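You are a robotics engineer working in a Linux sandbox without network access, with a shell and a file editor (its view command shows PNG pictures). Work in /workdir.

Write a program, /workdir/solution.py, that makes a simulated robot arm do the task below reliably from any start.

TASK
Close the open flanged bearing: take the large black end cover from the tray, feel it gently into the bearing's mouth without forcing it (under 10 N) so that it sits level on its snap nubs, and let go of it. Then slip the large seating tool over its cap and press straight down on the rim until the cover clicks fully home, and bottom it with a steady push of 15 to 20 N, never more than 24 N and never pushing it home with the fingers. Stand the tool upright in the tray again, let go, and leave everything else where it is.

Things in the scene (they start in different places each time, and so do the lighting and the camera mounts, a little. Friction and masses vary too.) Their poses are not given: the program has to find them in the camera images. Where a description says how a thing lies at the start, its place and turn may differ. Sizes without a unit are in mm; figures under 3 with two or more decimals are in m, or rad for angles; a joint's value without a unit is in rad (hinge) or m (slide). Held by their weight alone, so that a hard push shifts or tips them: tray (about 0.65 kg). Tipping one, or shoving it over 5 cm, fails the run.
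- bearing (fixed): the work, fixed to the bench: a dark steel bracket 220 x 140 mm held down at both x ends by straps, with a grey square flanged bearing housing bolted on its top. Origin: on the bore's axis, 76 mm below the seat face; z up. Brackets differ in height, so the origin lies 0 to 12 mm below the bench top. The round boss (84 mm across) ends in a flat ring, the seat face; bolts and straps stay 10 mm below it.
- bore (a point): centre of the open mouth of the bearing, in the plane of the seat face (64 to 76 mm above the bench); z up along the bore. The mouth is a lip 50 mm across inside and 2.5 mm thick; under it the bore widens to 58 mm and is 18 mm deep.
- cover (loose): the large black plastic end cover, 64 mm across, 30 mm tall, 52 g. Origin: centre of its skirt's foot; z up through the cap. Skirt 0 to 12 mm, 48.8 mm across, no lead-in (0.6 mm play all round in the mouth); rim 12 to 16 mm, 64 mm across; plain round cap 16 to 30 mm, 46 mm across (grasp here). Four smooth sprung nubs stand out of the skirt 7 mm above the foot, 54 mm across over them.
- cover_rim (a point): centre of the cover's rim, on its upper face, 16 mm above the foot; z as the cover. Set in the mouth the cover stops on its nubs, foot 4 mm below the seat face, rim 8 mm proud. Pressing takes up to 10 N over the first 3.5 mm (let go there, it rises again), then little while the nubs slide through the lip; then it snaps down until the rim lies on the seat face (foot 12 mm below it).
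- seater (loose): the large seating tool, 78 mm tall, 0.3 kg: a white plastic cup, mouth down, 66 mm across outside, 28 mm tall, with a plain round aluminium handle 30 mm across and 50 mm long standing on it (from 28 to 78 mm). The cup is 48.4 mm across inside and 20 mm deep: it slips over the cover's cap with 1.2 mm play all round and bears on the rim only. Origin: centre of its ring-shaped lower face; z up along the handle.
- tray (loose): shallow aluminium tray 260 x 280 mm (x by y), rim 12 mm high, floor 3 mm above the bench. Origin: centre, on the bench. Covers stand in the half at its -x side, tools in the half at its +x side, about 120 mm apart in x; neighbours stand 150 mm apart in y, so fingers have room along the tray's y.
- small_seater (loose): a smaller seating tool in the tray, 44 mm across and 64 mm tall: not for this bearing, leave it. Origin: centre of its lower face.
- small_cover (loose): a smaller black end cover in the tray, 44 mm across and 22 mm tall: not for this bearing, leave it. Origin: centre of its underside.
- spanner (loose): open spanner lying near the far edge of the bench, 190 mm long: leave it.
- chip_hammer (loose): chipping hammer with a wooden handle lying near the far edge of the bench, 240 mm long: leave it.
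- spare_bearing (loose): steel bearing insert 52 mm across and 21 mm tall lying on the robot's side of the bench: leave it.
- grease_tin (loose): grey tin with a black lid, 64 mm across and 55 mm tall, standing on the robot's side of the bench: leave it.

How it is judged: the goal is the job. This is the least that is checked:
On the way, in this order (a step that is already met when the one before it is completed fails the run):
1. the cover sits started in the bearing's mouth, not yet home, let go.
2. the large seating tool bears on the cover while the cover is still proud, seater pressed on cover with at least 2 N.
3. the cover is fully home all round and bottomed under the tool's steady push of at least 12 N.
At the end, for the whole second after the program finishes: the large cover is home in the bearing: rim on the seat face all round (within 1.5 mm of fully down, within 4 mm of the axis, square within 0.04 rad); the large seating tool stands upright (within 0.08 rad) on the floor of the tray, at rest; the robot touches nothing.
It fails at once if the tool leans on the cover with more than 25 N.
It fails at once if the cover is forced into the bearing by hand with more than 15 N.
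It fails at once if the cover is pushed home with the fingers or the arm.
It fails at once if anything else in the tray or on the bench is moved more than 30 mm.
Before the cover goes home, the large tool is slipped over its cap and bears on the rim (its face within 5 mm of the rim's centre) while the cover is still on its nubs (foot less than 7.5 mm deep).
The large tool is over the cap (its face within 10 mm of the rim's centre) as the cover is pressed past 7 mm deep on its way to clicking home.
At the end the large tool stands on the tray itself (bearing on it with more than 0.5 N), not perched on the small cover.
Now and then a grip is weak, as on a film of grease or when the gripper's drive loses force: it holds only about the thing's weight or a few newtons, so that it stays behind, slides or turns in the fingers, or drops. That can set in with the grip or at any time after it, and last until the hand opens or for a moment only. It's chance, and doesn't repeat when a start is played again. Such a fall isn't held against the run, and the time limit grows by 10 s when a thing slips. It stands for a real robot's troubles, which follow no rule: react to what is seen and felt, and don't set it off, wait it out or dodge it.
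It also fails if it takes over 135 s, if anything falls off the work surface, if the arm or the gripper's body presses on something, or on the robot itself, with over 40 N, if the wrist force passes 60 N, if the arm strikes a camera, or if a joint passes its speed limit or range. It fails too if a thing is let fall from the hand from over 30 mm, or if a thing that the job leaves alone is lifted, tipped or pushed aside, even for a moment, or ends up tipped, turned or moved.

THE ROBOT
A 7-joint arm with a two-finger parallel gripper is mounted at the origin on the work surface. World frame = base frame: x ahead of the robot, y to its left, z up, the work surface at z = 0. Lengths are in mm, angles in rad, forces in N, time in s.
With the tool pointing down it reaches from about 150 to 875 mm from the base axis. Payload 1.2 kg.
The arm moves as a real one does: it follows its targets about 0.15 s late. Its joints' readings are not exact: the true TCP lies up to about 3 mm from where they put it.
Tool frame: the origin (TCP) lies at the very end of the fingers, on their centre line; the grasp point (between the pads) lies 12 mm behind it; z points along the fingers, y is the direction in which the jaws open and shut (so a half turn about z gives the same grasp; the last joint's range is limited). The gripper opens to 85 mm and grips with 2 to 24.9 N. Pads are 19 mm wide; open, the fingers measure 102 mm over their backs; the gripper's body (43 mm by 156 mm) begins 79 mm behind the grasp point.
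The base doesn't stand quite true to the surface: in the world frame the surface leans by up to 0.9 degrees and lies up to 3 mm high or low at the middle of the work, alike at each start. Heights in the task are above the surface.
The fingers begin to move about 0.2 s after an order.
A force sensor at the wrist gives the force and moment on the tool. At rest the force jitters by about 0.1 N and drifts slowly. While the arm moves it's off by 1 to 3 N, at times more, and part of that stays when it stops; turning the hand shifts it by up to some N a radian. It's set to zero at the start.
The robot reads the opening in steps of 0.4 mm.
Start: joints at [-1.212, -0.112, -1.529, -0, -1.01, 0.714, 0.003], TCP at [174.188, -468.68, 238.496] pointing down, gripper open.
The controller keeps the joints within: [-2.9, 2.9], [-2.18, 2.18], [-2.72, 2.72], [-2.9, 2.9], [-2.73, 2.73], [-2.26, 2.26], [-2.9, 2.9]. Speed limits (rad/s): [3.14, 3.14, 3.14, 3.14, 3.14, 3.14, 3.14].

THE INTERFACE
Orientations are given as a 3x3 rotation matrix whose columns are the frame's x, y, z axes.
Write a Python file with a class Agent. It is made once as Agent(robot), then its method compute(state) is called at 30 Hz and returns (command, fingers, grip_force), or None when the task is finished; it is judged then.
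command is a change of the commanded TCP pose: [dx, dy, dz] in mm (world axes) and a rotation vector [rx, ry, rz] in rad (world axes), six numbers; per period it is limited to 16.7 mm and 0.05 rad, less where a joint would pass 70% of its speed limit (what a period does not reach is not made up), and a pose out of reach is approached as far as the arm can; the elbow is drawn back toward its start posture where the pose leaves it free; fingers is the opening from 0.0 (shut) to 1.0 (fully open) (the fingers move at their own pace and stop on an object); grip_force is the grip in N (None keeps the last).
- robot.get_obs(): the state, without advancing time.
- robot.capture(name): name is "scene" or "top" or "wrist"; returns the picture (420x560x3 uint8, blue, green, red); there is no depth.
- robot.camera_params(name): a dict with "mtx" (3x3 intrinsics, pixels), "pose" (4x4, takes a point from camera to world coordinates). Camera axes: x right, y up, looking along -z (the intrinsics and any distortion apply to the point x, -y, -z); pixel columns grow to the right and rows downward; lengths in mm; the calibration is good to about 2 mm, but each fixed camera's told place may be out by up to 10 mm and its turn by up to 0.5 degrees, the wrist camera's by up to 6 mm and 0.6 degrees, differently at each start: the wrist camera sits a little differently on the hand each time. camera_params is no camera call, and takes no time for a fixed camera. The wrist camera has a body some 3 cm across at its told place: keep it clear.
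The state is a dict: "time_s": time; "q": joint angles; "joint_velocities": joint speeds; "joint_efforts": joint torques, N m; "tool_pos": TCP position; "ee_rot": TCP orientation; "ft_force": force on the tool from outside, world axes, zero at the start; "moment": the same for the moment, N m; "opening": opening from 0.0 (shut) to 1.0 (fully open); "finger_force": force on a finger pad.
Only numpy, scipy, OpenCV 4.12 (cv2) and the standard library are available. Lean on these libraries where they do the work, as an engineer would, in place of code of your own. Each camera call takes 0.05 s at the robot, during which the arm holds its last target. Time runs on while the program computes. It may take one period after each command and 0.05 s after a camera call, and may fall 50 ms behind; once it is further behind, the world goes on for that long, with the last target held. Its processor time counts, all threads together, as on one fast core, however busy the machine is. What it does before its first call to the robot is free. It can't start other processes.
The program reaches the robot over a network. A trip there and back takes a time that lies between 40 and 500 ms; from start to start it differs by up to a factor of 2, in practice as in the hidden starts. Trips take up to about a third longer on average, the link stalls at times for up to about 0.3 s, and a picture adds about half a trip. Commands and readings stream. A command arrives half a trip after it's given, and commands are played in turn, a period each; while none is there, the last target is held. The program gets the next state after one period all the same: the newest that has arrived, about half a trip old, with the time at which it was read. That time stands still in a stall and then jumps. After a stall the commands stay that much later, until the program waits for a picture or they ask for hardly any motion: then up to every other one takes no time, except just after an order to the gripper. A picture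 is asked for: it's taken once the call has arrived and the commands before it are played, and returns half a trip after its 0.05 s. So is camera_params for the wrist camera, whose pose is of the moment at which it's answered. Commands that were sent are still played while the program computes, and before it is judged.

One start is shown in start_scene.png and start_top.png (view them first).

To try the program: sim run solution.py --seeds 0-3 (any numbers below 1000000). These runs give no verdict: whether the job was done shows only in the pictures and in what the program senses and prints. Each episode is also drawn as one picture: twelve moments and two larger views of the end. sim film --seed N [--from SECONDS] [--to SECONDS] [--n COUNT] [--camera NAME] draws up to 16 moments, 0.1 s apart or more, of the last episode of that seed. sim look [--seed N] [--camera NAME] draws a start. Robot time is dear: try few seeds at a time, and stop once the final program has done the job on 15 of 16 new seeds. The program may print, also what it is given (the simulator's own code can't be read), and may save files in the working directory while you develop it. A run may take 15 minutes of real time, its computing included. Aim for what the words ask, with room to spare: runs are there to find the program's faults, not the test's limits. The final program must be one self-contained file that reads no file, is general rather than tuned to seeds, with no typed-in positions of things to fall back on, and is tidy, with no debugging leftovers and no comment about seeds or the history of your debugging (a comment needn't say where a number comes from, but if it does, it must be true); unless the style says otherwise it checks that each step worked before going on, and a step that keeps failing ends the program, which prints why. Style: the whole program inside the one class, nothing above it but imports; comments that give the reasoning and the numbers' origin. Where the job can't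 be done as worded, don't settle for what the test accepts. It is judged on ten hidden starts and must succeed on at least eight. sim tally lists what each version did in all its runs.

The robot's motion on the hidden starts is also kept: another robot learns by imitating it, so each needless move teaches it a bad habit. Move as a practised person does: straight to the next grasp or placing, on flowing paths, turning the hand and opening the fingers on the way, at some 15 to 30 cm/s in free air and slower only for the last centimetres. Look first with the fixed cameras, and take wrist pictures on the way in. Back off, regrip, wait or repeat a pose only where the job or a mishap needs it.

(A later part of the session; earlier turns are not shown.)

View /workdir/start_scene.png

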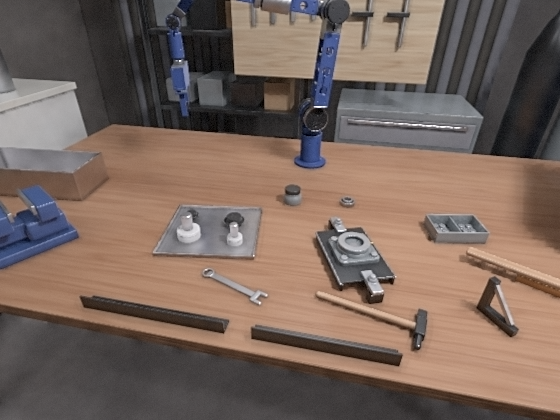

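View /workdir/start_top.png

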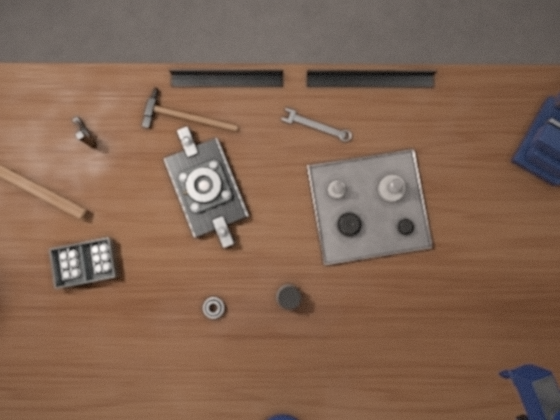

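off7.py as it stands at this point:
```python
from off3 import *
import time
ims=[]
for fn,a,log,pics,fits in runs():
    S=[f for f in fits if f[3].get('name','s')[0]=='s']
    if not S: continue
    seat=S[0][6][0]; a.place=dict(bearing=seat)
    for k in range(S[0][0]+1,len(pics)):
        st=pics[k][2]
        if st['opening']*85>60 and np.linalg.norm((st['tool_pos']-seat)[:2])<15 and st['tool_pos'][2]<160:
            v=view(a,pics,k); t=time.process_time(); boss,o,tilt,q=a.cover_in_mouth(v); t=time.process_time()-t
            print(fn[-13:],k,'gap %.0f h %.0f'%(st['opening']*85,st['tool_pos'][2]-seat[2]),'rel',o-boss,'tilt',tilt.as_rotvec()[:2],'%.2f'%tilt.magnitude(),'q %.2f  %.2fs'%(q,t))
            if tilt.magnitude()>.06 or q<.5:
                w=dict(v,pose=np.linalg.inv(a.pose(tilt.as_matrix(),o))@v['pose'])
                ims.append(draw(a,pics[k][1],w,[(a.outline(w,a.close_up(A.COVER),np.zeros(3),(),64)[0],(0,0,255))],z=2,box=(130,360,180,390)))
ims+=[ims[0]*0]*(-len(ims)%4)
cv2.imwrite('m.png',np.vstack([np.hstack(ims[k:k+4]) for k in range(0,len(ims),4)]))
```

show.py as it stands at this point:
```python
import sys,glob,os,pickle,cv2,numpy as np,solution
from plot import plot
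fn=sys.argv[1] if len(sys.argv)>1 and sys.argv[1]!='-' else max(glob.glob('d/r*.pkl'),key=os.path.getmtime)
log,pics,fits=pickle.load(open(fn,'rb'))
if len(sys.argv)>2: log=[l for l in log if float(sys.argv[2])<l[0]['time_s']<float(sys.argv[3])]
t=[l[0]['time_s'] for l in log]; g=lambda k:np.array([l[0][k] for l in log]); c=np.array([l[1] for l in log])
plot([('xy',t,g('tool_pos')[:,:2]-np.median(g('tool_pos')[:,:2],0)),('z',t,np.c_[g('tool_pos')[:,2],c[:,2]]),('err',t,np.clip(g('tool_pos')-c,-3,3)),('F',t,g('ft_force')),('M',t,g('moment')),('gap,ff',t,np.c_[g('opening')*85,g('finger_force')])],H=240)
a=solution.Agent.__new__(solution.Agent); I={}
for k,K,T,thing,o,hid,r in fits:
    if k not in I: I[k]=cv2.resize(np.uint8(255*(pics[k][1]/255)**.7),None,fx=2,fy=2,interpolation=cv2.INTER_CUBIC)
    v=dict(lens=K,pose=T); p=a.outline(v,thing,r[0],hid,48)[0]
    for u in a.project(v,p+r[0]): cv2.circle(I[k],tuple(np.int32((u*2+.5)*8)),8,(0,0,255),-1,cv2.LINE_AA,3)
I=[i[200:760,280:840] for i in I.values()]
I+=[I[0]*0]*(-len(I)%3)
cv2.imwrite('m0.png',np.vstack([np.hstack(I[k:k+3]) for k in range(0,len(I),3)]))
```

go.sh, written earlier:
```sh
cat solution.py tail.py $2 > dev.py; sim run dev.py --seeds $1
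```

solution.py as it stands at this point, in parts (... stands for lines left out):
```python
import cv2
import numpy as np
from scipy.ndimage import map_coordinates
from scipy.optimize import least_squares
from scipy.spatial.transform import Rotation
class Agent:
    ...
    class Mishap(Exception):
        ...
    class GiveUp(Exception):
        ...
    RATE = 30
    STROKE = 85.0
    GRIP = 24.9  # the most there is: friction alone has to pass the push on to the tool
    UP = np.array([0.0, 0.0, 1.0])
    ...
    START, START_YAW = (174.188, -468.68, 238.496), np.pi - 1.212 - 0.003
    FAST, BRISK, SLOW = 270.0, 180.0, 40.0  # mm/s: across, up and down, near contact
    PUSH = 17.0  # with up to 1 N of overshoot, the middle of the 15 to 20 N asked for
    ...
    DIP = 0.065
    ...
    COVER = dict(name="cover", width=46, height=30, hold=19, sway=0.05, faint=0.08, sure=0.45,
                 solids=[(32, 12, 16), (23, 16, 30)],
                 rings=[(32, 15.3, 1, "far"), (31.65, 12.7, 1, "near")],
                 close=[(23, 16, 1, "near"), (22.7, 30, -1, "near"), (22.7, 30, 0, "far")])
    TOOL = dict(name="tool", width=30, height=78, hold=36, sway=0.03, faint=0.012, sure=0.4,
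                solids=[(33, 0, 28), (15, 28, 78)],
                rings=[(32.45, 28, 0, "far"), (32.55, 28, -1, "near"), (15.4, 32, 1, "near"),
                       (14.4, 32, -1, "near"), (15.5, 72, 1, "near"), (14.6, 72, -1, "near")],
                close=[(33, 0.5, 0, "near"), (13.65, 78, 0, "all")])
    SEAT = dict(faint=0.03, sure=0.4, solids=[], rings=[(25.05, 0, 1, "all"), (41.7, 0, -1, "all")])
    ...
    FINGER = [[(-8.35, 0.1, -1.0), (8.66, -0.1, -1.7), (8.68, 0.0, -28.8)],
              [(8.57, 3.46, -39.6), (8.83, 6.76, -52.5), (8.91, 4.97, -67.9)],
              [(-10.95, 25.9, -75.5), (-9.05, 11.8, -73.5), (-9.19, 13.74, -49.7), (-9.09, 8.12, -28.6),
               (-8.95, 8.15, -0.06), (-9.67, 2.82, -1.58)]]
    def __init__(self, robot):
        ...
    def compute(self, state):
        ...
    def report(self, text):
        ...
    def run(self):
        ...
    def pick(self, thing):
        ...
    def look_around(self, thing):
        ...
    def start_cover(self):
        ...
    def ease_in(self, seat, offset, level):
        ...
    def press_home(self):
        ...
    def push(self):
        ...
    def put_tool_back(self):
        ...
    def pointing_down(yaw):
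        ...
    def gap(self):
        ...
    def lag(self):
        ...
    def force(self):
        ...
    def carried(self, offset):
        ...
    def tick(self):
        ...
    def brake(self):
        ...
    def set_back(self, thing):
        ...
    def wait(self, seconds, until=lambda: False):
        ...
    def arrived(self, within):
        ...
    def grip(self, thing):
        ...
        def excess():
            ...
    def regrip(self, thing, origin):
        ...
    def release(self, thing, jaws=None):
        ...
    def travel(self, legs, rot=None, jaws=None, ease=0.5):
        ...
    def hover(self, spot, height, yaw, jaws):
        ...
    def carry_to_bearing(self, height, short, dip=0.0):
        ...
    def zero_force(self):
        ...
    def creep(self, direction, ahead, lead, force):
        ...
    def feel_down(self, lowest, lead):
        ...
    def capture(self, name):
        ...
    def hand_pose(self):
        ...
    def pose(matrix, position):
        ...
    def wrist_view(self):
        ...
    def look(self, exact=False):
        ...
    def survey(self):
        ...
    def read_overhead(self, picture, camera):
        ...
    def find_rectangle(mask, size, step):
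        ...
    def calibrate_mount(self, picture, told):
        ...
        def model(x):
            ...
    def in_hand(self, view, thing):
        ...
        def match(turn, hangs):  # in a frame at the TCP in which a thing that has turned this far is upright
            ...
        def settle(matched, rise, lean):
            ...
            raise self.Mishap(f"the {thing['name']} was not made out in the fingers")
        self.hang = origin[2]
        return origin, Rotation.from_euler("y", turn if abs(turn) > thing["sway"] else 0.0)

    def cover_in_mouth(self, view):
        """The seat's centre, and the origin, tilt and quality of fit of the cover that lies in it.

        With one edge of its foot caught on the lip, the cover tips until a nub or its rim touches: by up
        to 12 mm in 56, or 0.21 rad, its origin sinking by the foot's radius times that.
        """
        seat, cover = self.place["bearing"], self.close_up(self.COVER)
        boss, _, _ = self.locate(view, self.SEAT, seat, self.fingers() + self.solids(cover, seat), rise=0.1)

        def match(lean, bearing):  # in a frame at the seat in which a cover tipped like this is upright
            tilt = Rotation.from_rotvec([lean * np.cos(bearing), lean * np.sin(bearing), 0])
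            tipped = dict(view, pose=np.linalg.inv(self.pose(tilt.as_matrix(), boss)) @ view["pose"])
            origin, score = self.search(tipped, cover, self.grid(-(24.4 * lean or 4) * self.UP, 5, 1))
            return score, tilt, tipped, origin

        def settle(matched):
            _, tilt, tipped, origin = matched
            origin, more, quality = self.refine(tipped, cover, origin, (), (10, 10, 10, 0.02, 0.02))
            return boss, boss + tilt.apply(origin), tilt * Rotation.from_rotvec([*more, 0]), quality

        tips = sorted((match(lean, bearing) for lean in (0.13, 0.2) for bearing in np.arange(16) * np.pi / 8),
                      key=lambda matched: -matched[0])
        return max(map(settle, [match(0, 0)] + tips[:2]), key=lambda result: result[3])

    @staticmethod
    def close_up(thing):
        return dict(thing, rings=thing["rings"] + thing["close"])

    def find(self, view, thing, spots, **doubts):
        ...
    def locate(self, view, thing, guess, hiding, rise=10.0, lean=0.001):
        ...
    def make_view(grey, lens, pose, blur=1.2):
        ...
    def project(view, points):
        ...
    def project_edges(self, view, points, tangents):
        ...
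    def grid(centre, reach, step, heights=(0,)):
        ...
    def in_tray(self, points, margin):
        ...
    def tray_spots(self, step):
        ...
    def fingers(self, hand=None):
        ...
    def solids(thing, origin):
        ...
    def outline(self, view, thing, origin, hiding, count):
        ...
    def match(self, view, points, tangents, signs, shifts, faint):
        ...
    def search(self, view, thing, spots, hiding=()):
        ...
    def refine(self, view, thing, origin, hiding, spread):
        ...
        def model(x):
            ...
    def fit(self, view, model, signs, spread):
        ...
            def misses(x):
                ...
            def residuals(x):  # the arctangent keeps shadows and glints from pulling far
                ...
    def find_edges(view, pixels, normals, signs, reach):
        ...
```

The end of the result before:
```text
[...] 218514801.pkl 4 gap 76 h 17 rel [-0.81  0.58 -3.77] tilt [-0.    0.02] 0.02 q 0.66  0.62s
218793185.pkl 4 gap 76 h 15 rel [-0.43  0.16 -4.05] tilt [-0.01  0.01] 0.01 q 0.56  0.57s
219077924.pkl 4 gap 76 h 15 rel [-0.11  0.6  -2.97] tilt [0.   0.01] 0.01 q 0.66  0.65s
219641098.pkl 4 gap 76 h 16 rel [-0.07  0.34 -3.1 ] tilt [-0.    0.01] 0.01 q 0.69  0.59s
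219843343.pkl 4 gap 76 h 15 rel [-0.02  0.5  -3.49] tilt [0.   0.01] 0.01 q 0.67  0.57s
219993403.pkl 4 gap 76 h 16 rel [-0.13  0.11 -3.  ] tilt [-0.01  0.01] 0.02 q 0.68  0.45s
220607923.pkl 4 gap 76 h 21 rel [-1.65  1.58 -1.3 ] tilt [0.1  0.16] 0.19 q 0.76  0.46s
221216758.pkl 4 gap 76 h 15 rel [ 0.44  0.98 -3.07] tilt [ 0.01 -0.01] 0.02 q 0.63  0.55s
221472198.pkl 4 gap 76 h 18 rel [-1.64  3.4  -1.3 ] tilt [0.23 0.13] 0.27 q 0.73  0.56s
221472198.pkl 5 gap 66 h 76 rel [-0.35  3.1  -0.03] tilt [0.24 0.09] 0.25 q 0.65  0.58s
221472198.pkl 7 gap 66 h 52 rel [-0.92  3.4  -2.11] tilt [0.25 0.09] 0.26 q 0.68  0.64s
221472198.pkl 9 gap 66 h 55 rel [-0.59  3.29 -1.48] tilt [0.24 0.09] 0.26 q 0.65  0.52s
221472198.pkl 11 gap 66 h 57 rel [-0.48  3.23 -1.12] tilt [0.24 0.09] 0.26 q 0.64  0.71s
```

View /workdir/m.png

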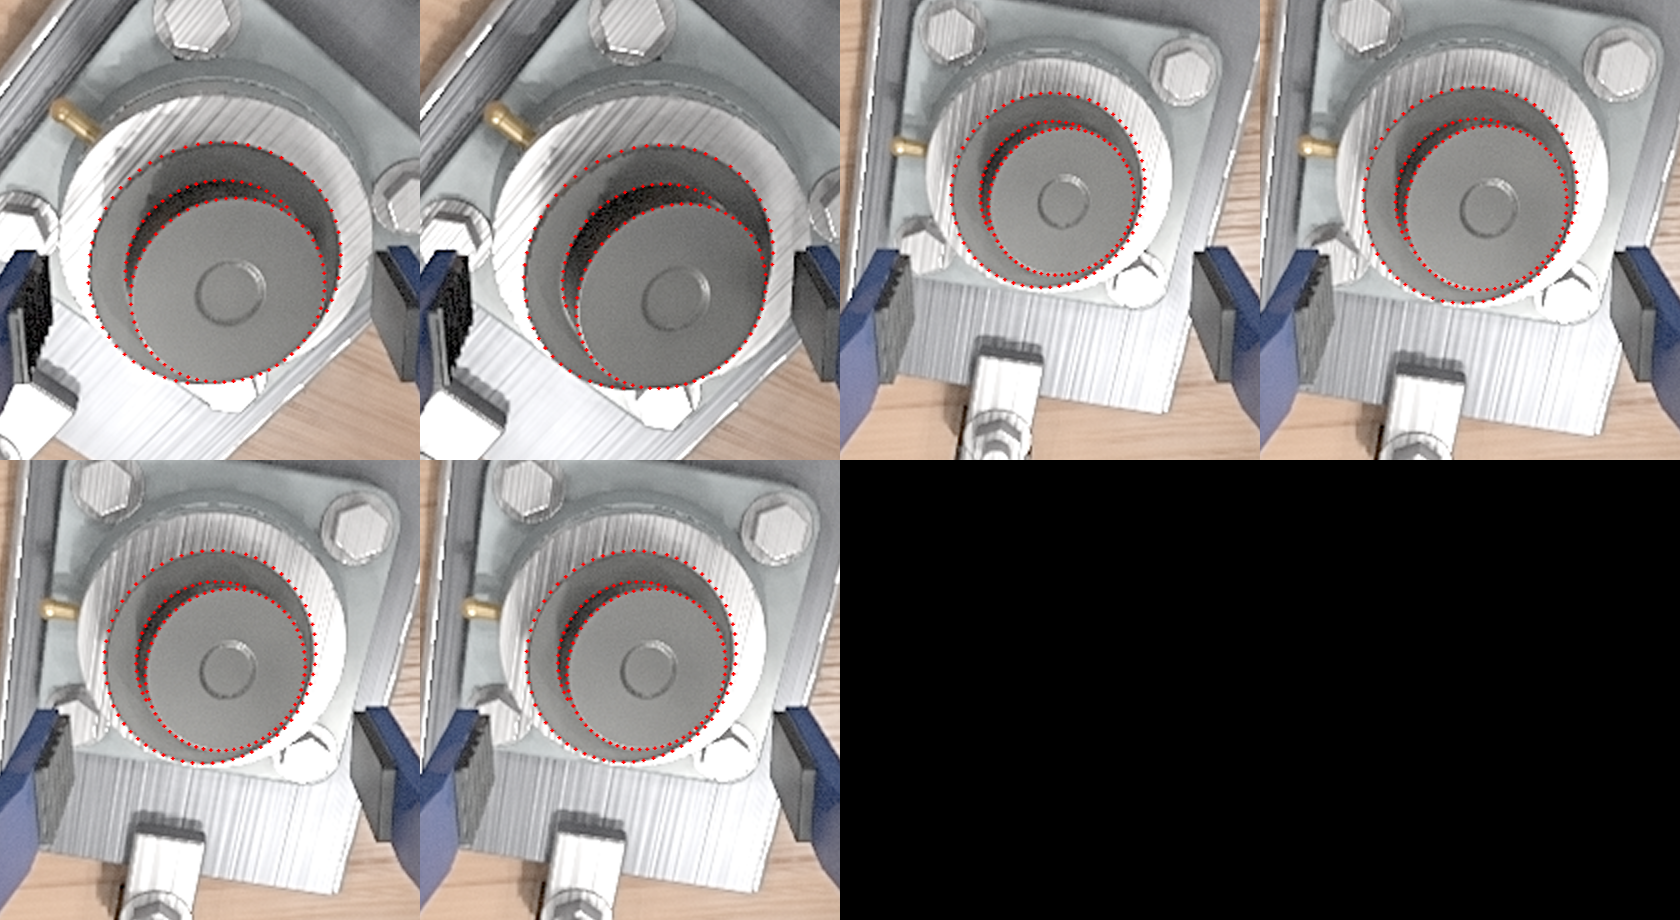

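```bash
cd /workdir && python3 - <<'E'
s=open('solution.py').read()
def R(a,b):
    global s
    assert s.count(a)==1,a
    s=s.replace(a,b)
R('''        With one edge of its foot caught on the lip, the cover tips until a nub or its rim touches: by up
        to 12 mm in 56, or 0.21 rad, its origin sinking by the foot's radius times that.
''','''        With one edge of its foot caught on the lip the cover tips: 0.19 to 0.27 rad were measured, with
        its origin about 2 mm deep. Taken as upright, such a cover fits with a quality of some 0.3.
''')
R("self.grid(-(24.4 * lean or 4) * self.UP, 5, 1))","self.grid(-2.5 * self.UP, 6, 1))")
R('''        tips = sorted((match(lean, bearing) for lean in (0.13, 0.2) for bearing in np.arange(16) * np.pi / 8),
                      key=lambda matched: -matched[0])
        return max(map(settle, [match(0, 0)] + tips[:2]), key=lambda result: result[3])
''','''        fits = [settle(match(0, 0))]
        if fits[0][3] < 0.55:
            tips = [match(lean, way) for lean in (0.15, 0.25) for way in np.arange(16) * np.pi / 8]
            fits += map(settle, sorted(tips, key=lambda matched: -matched[0])[:3])
        return max(fits, key=lambda result: result[3])
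''')
R("def match(lean, bearing):","def match(lean, way):")
R("[lean * np.cos(bearing), lean * np.sin(bearing), 0]","[lean * np.cos(way), lean * np.sin(way), 0]")
open('solution.py','w').write(s)
E
python3 off7.py | cut -c1-130; sh go.sh 200 f5.py; python3 show.py - 19 36
```

View /workdir/m.png

```text
216755861.pkl 4 gap 66 h 15 rel [ 0.44 -0.63 -2.46] tilt [-0.03  0.01] 0.03 q 0.61  0.18s
216796989.pkl 4 gap 66 h 17 rel [-0.61 -0.24 -4.44] tilt [-0.02  0.01] 0.02 q 0.64  0.17s
216829113.pkl 4 gap 66 h 15 rel [-0.34  0.18 -2.92] tilt [-0.01  0.01] 0.01 q 0.62  0.15s
216829113.pkl 6 gap 66 h 73 rel [ 0.09  0.14 -3.1 ] tilt [0. 0.] 0.00 q 0.71  0.15s
216829113.pkl 8 gap 66 h 16 rel [ 0.11  0.43 -2.82] tilt [-0.  0.] 0.00 q 0.63  0.15s
216847208.pkl 4 gap 66 h 13 rel [ 0.17  0.34 -4.27] tilt [-0. -0.] 0.00 q 0.64  0.15s
217306482.pkl 4 gap 76 h 15 rel [-0.13  0.11 -4.07] tilt [-0.    0.01] 0.01 q 0.63  0.13s
217309237.pkl 4 gap 76 h 15 rel [ 0.88 -0.17 -3.56] tilt [-0.02 -0.01] 0.02 q 0.68  0.16s
217339037.pkl 5 gap 76 h 15 rel [ 0.29 -0.1  -2.05] tilt [-0.01  0.01] 0.01 q 0.63  0.17s
217339434.pkl 5 gap 76 h 15 rel [-0.33  0.01 -3.14] tilt [-0.01  0.01] 0.02 q 0.62  0.15s
217591075.pkl 4 gap 76 h 15 rel [ 0.53  0.03 -2.32] tilt [-0.   -0.01] 0.01 q 0.64  0.14s
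217596990.pkl 4 gap 76 h 15 rel [-0.08 -0.35 -3.44] tilt [-0.02  0.01] 0.02 q 0.66  0.12s
217597348.pkl 4 gap 76 h 15 rel [-0.44  0.6  -3.54] tilt [0.   0.01] 0.01 q 0.67  0.17s
217676673.pkl 4 gap 76 h 16 rel [ 0.24  0.62 -4.01] tilt [ 0.01 -0.  ] 0.01 q 0.68  0.18s
217733604.pkl 4 gap 76 h 15 rel [-0.61  0.55 -3.26] tilt [-0.    0.02] 0.02 q 0.63  0.20s
217739282.pkl 4 gap 76 h 15 rel [ 0.08 -0.61 -2.89] tilt [-0.01  0.  ] 0.01 q 0.62  0.23s
218300962.pkl 6 gap 76 h 16 rel [-0.79  0.47 -4.13] tilt [-0.    0.02] 0.02 q 0.68  0.20s
218514801.pkl 4 gap 76 h 17 rel [-0.81  0.58 -3.76] tilt [-0.    0.02] 0.02 q 0.66  0.17s
218793185.pkl 4 gap 76 h 15 rel [-0.44  0.33 -3.05] tilt [-0.    0.02] 0.02 q 0.53  0.80s
219077924.pkl 4 gap 76 h 15 rel [-0.1   0.6  -2.96] tilt [0.   0.01] 0.01 q 0.66  0.18s
219641098.pkl 4 gap 76 h 16 rel [-0.06  0.34 -3.1 ] tilt [-0.    0.01] 0.01 q 0.68  0.18s
219843343.pkl 4 gap 76 h 15 rel [-0.01  0.5  -3.48] tilt [0.   0.01] 0.01 q 0.67  0.17s
219993403.pkl 4 gap 76 h 16 rel [-0.12  0.11 -2.99] tilt [-0.01  0.01] 0.02 q 0.68  0.17s
220607923.pkl 4 gap 76 h 21 rel [-1.82  1.58 -1.45] tilt [0.1  0.17] 0.19 q 0.75  0.67s
221216758.pkl 4 gap 76 h 15 rel [ 0.44  0.99 -3.07] tilt [ 0.01 -0.01] 0.02 q 0.63  0.15s
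221472198.pkl 4 gap 76 h 18 rel [-1.62  3.64 -0.9 ] tilt [0.24 0.13] 0.28 q 0.78  0.61s
221472198.pkl 5 gap 66 h 76 rel [-0.82  3.72 -0.65] tilt [0.26 0.1 ] 0.28 q 0.75  0.70s
221472198.pkl 7 gap 66 h 52 rel [-1.05  3.69 -1.98] tilt [0.26 0.1 ] 0.28 q 0.74  0.69s
221472198.pkl 9 gap 66 h 55 rel [-0.98  3.71 -1.87] tilt [0.26 0.1 ] 0.28 q 0.72  0.68s
221472198.pkl 11 gap 66 h 57 rel [-0.98  3.74 -1.71] tilt [0.26 0.1 ] 0.28 q 0.74  0.62s
seed 200: ran (65.26 s, 1.25 s of it while the program computed)
  peaks (forces smoothed over 0.04 s; joint_speed as a share of its limit): {'wrist_N': 14.8, 'joint_speed': 0.25}
  printed:
         6.3 find cover [ 517.77 -140.64    2.67] q 0.89 [0.89 0.1  0.17 0.17]
        12.6 hand cover turn 0.00 [ 0.14 -0.03 19.24] q 0.67 [0.54 0.67 0.65 0.66]
        12.6 seat [563.17 288.59  59.39] q 0.88 [0.88]
        18.5 ease 5.8s peak 6.5 end [ 0.8  -0.89  6.26] err [-0.96  1.06 -1.87] z 80.1 r 634
             felt [ 0.47  0.18 -1.53] onward [-0.44  0.9   0.  ]
        20.2 seat [564.29 286.22  59.41] q 0.70 [0.7]
     20.2 s  mishap: the cover does not sit level on its nubs (0.27 rad, 3.3 mm off the axis, 0.8 mm deep)
        22.1 seat [564.72 286.14  59.42] q 0.70 [0.34 0.74 0.73 0.47 0.7 ]
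        26.5 hand cover turn 0.00 [ 0.78 -0.05 21.49] q 0.64 [0.31 0.72 0.71 0.49 0.49 0.62 0.64 0.58]
        26.5 seat [563.65 287.74  60.17] q 0.86 [0.86]
        31.1 ease 4.5s peak 2.4 end [ 1.01 -1.63  0.44] err [-1.02  1.62 -0.22] z 78.2 r 634
             felt [ 0.63 -0.6  -3.38] onward [-0.44  0.9   0.  ]
        32.8 seat [564.28 286.18  60.17] q 0.81 [0.81]
     32.8 s  cover on its nubs, 4.0 mm deep, 0.6 mm off the axis
        36.5 find tool [ 607.48 -116.94    2.77] q 0.59 [0.62 0.59 0.2  0.21 0.23]
        42.5 hand tool turn 0.00 [ 0.4  -0.08 36.04] q 0.53 [0.53 0.58 0.57 0.37]
        46.5 feel 2.3s peak 0.8 end [0.33 0.15 0.25] err [-0.01  0.01  1.66] z 119.6 r 633
        52.8 push 5.5s peak 18.1 end [-2.21 -1.28 17.97] err [1.25 0.82 6.67] z 100.2 r 633
        53.4 hand tool turn 0.00 [ 0.71 -0.02 35.79] q 0.53 [0.53 0.55 0.54 0.41]
     53.4 s  cover home (click felt, +0.2 mm), bottomed with 18.0 N
        57.9 hand tool turn 0.00 [ 0.59  0.02 36.04] q 0.53 [0.53 0.54 0.52 0.42]
        61.0 feel 1.6s peak 1.5 end [-0.03  0.23  1.53] err [ 0.05 -0.1   2.  ] z 39.0 r 619
        63.7 find tool [ 608.22 -117.57    2.91] q 0.59 [0.59]
     63.7 s  tool stands in the tray
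    saved d/r221937055.pkl trip 0.42
seed 200 drawn, picture: /workdir/pics/film_40_200.png
1 run
```

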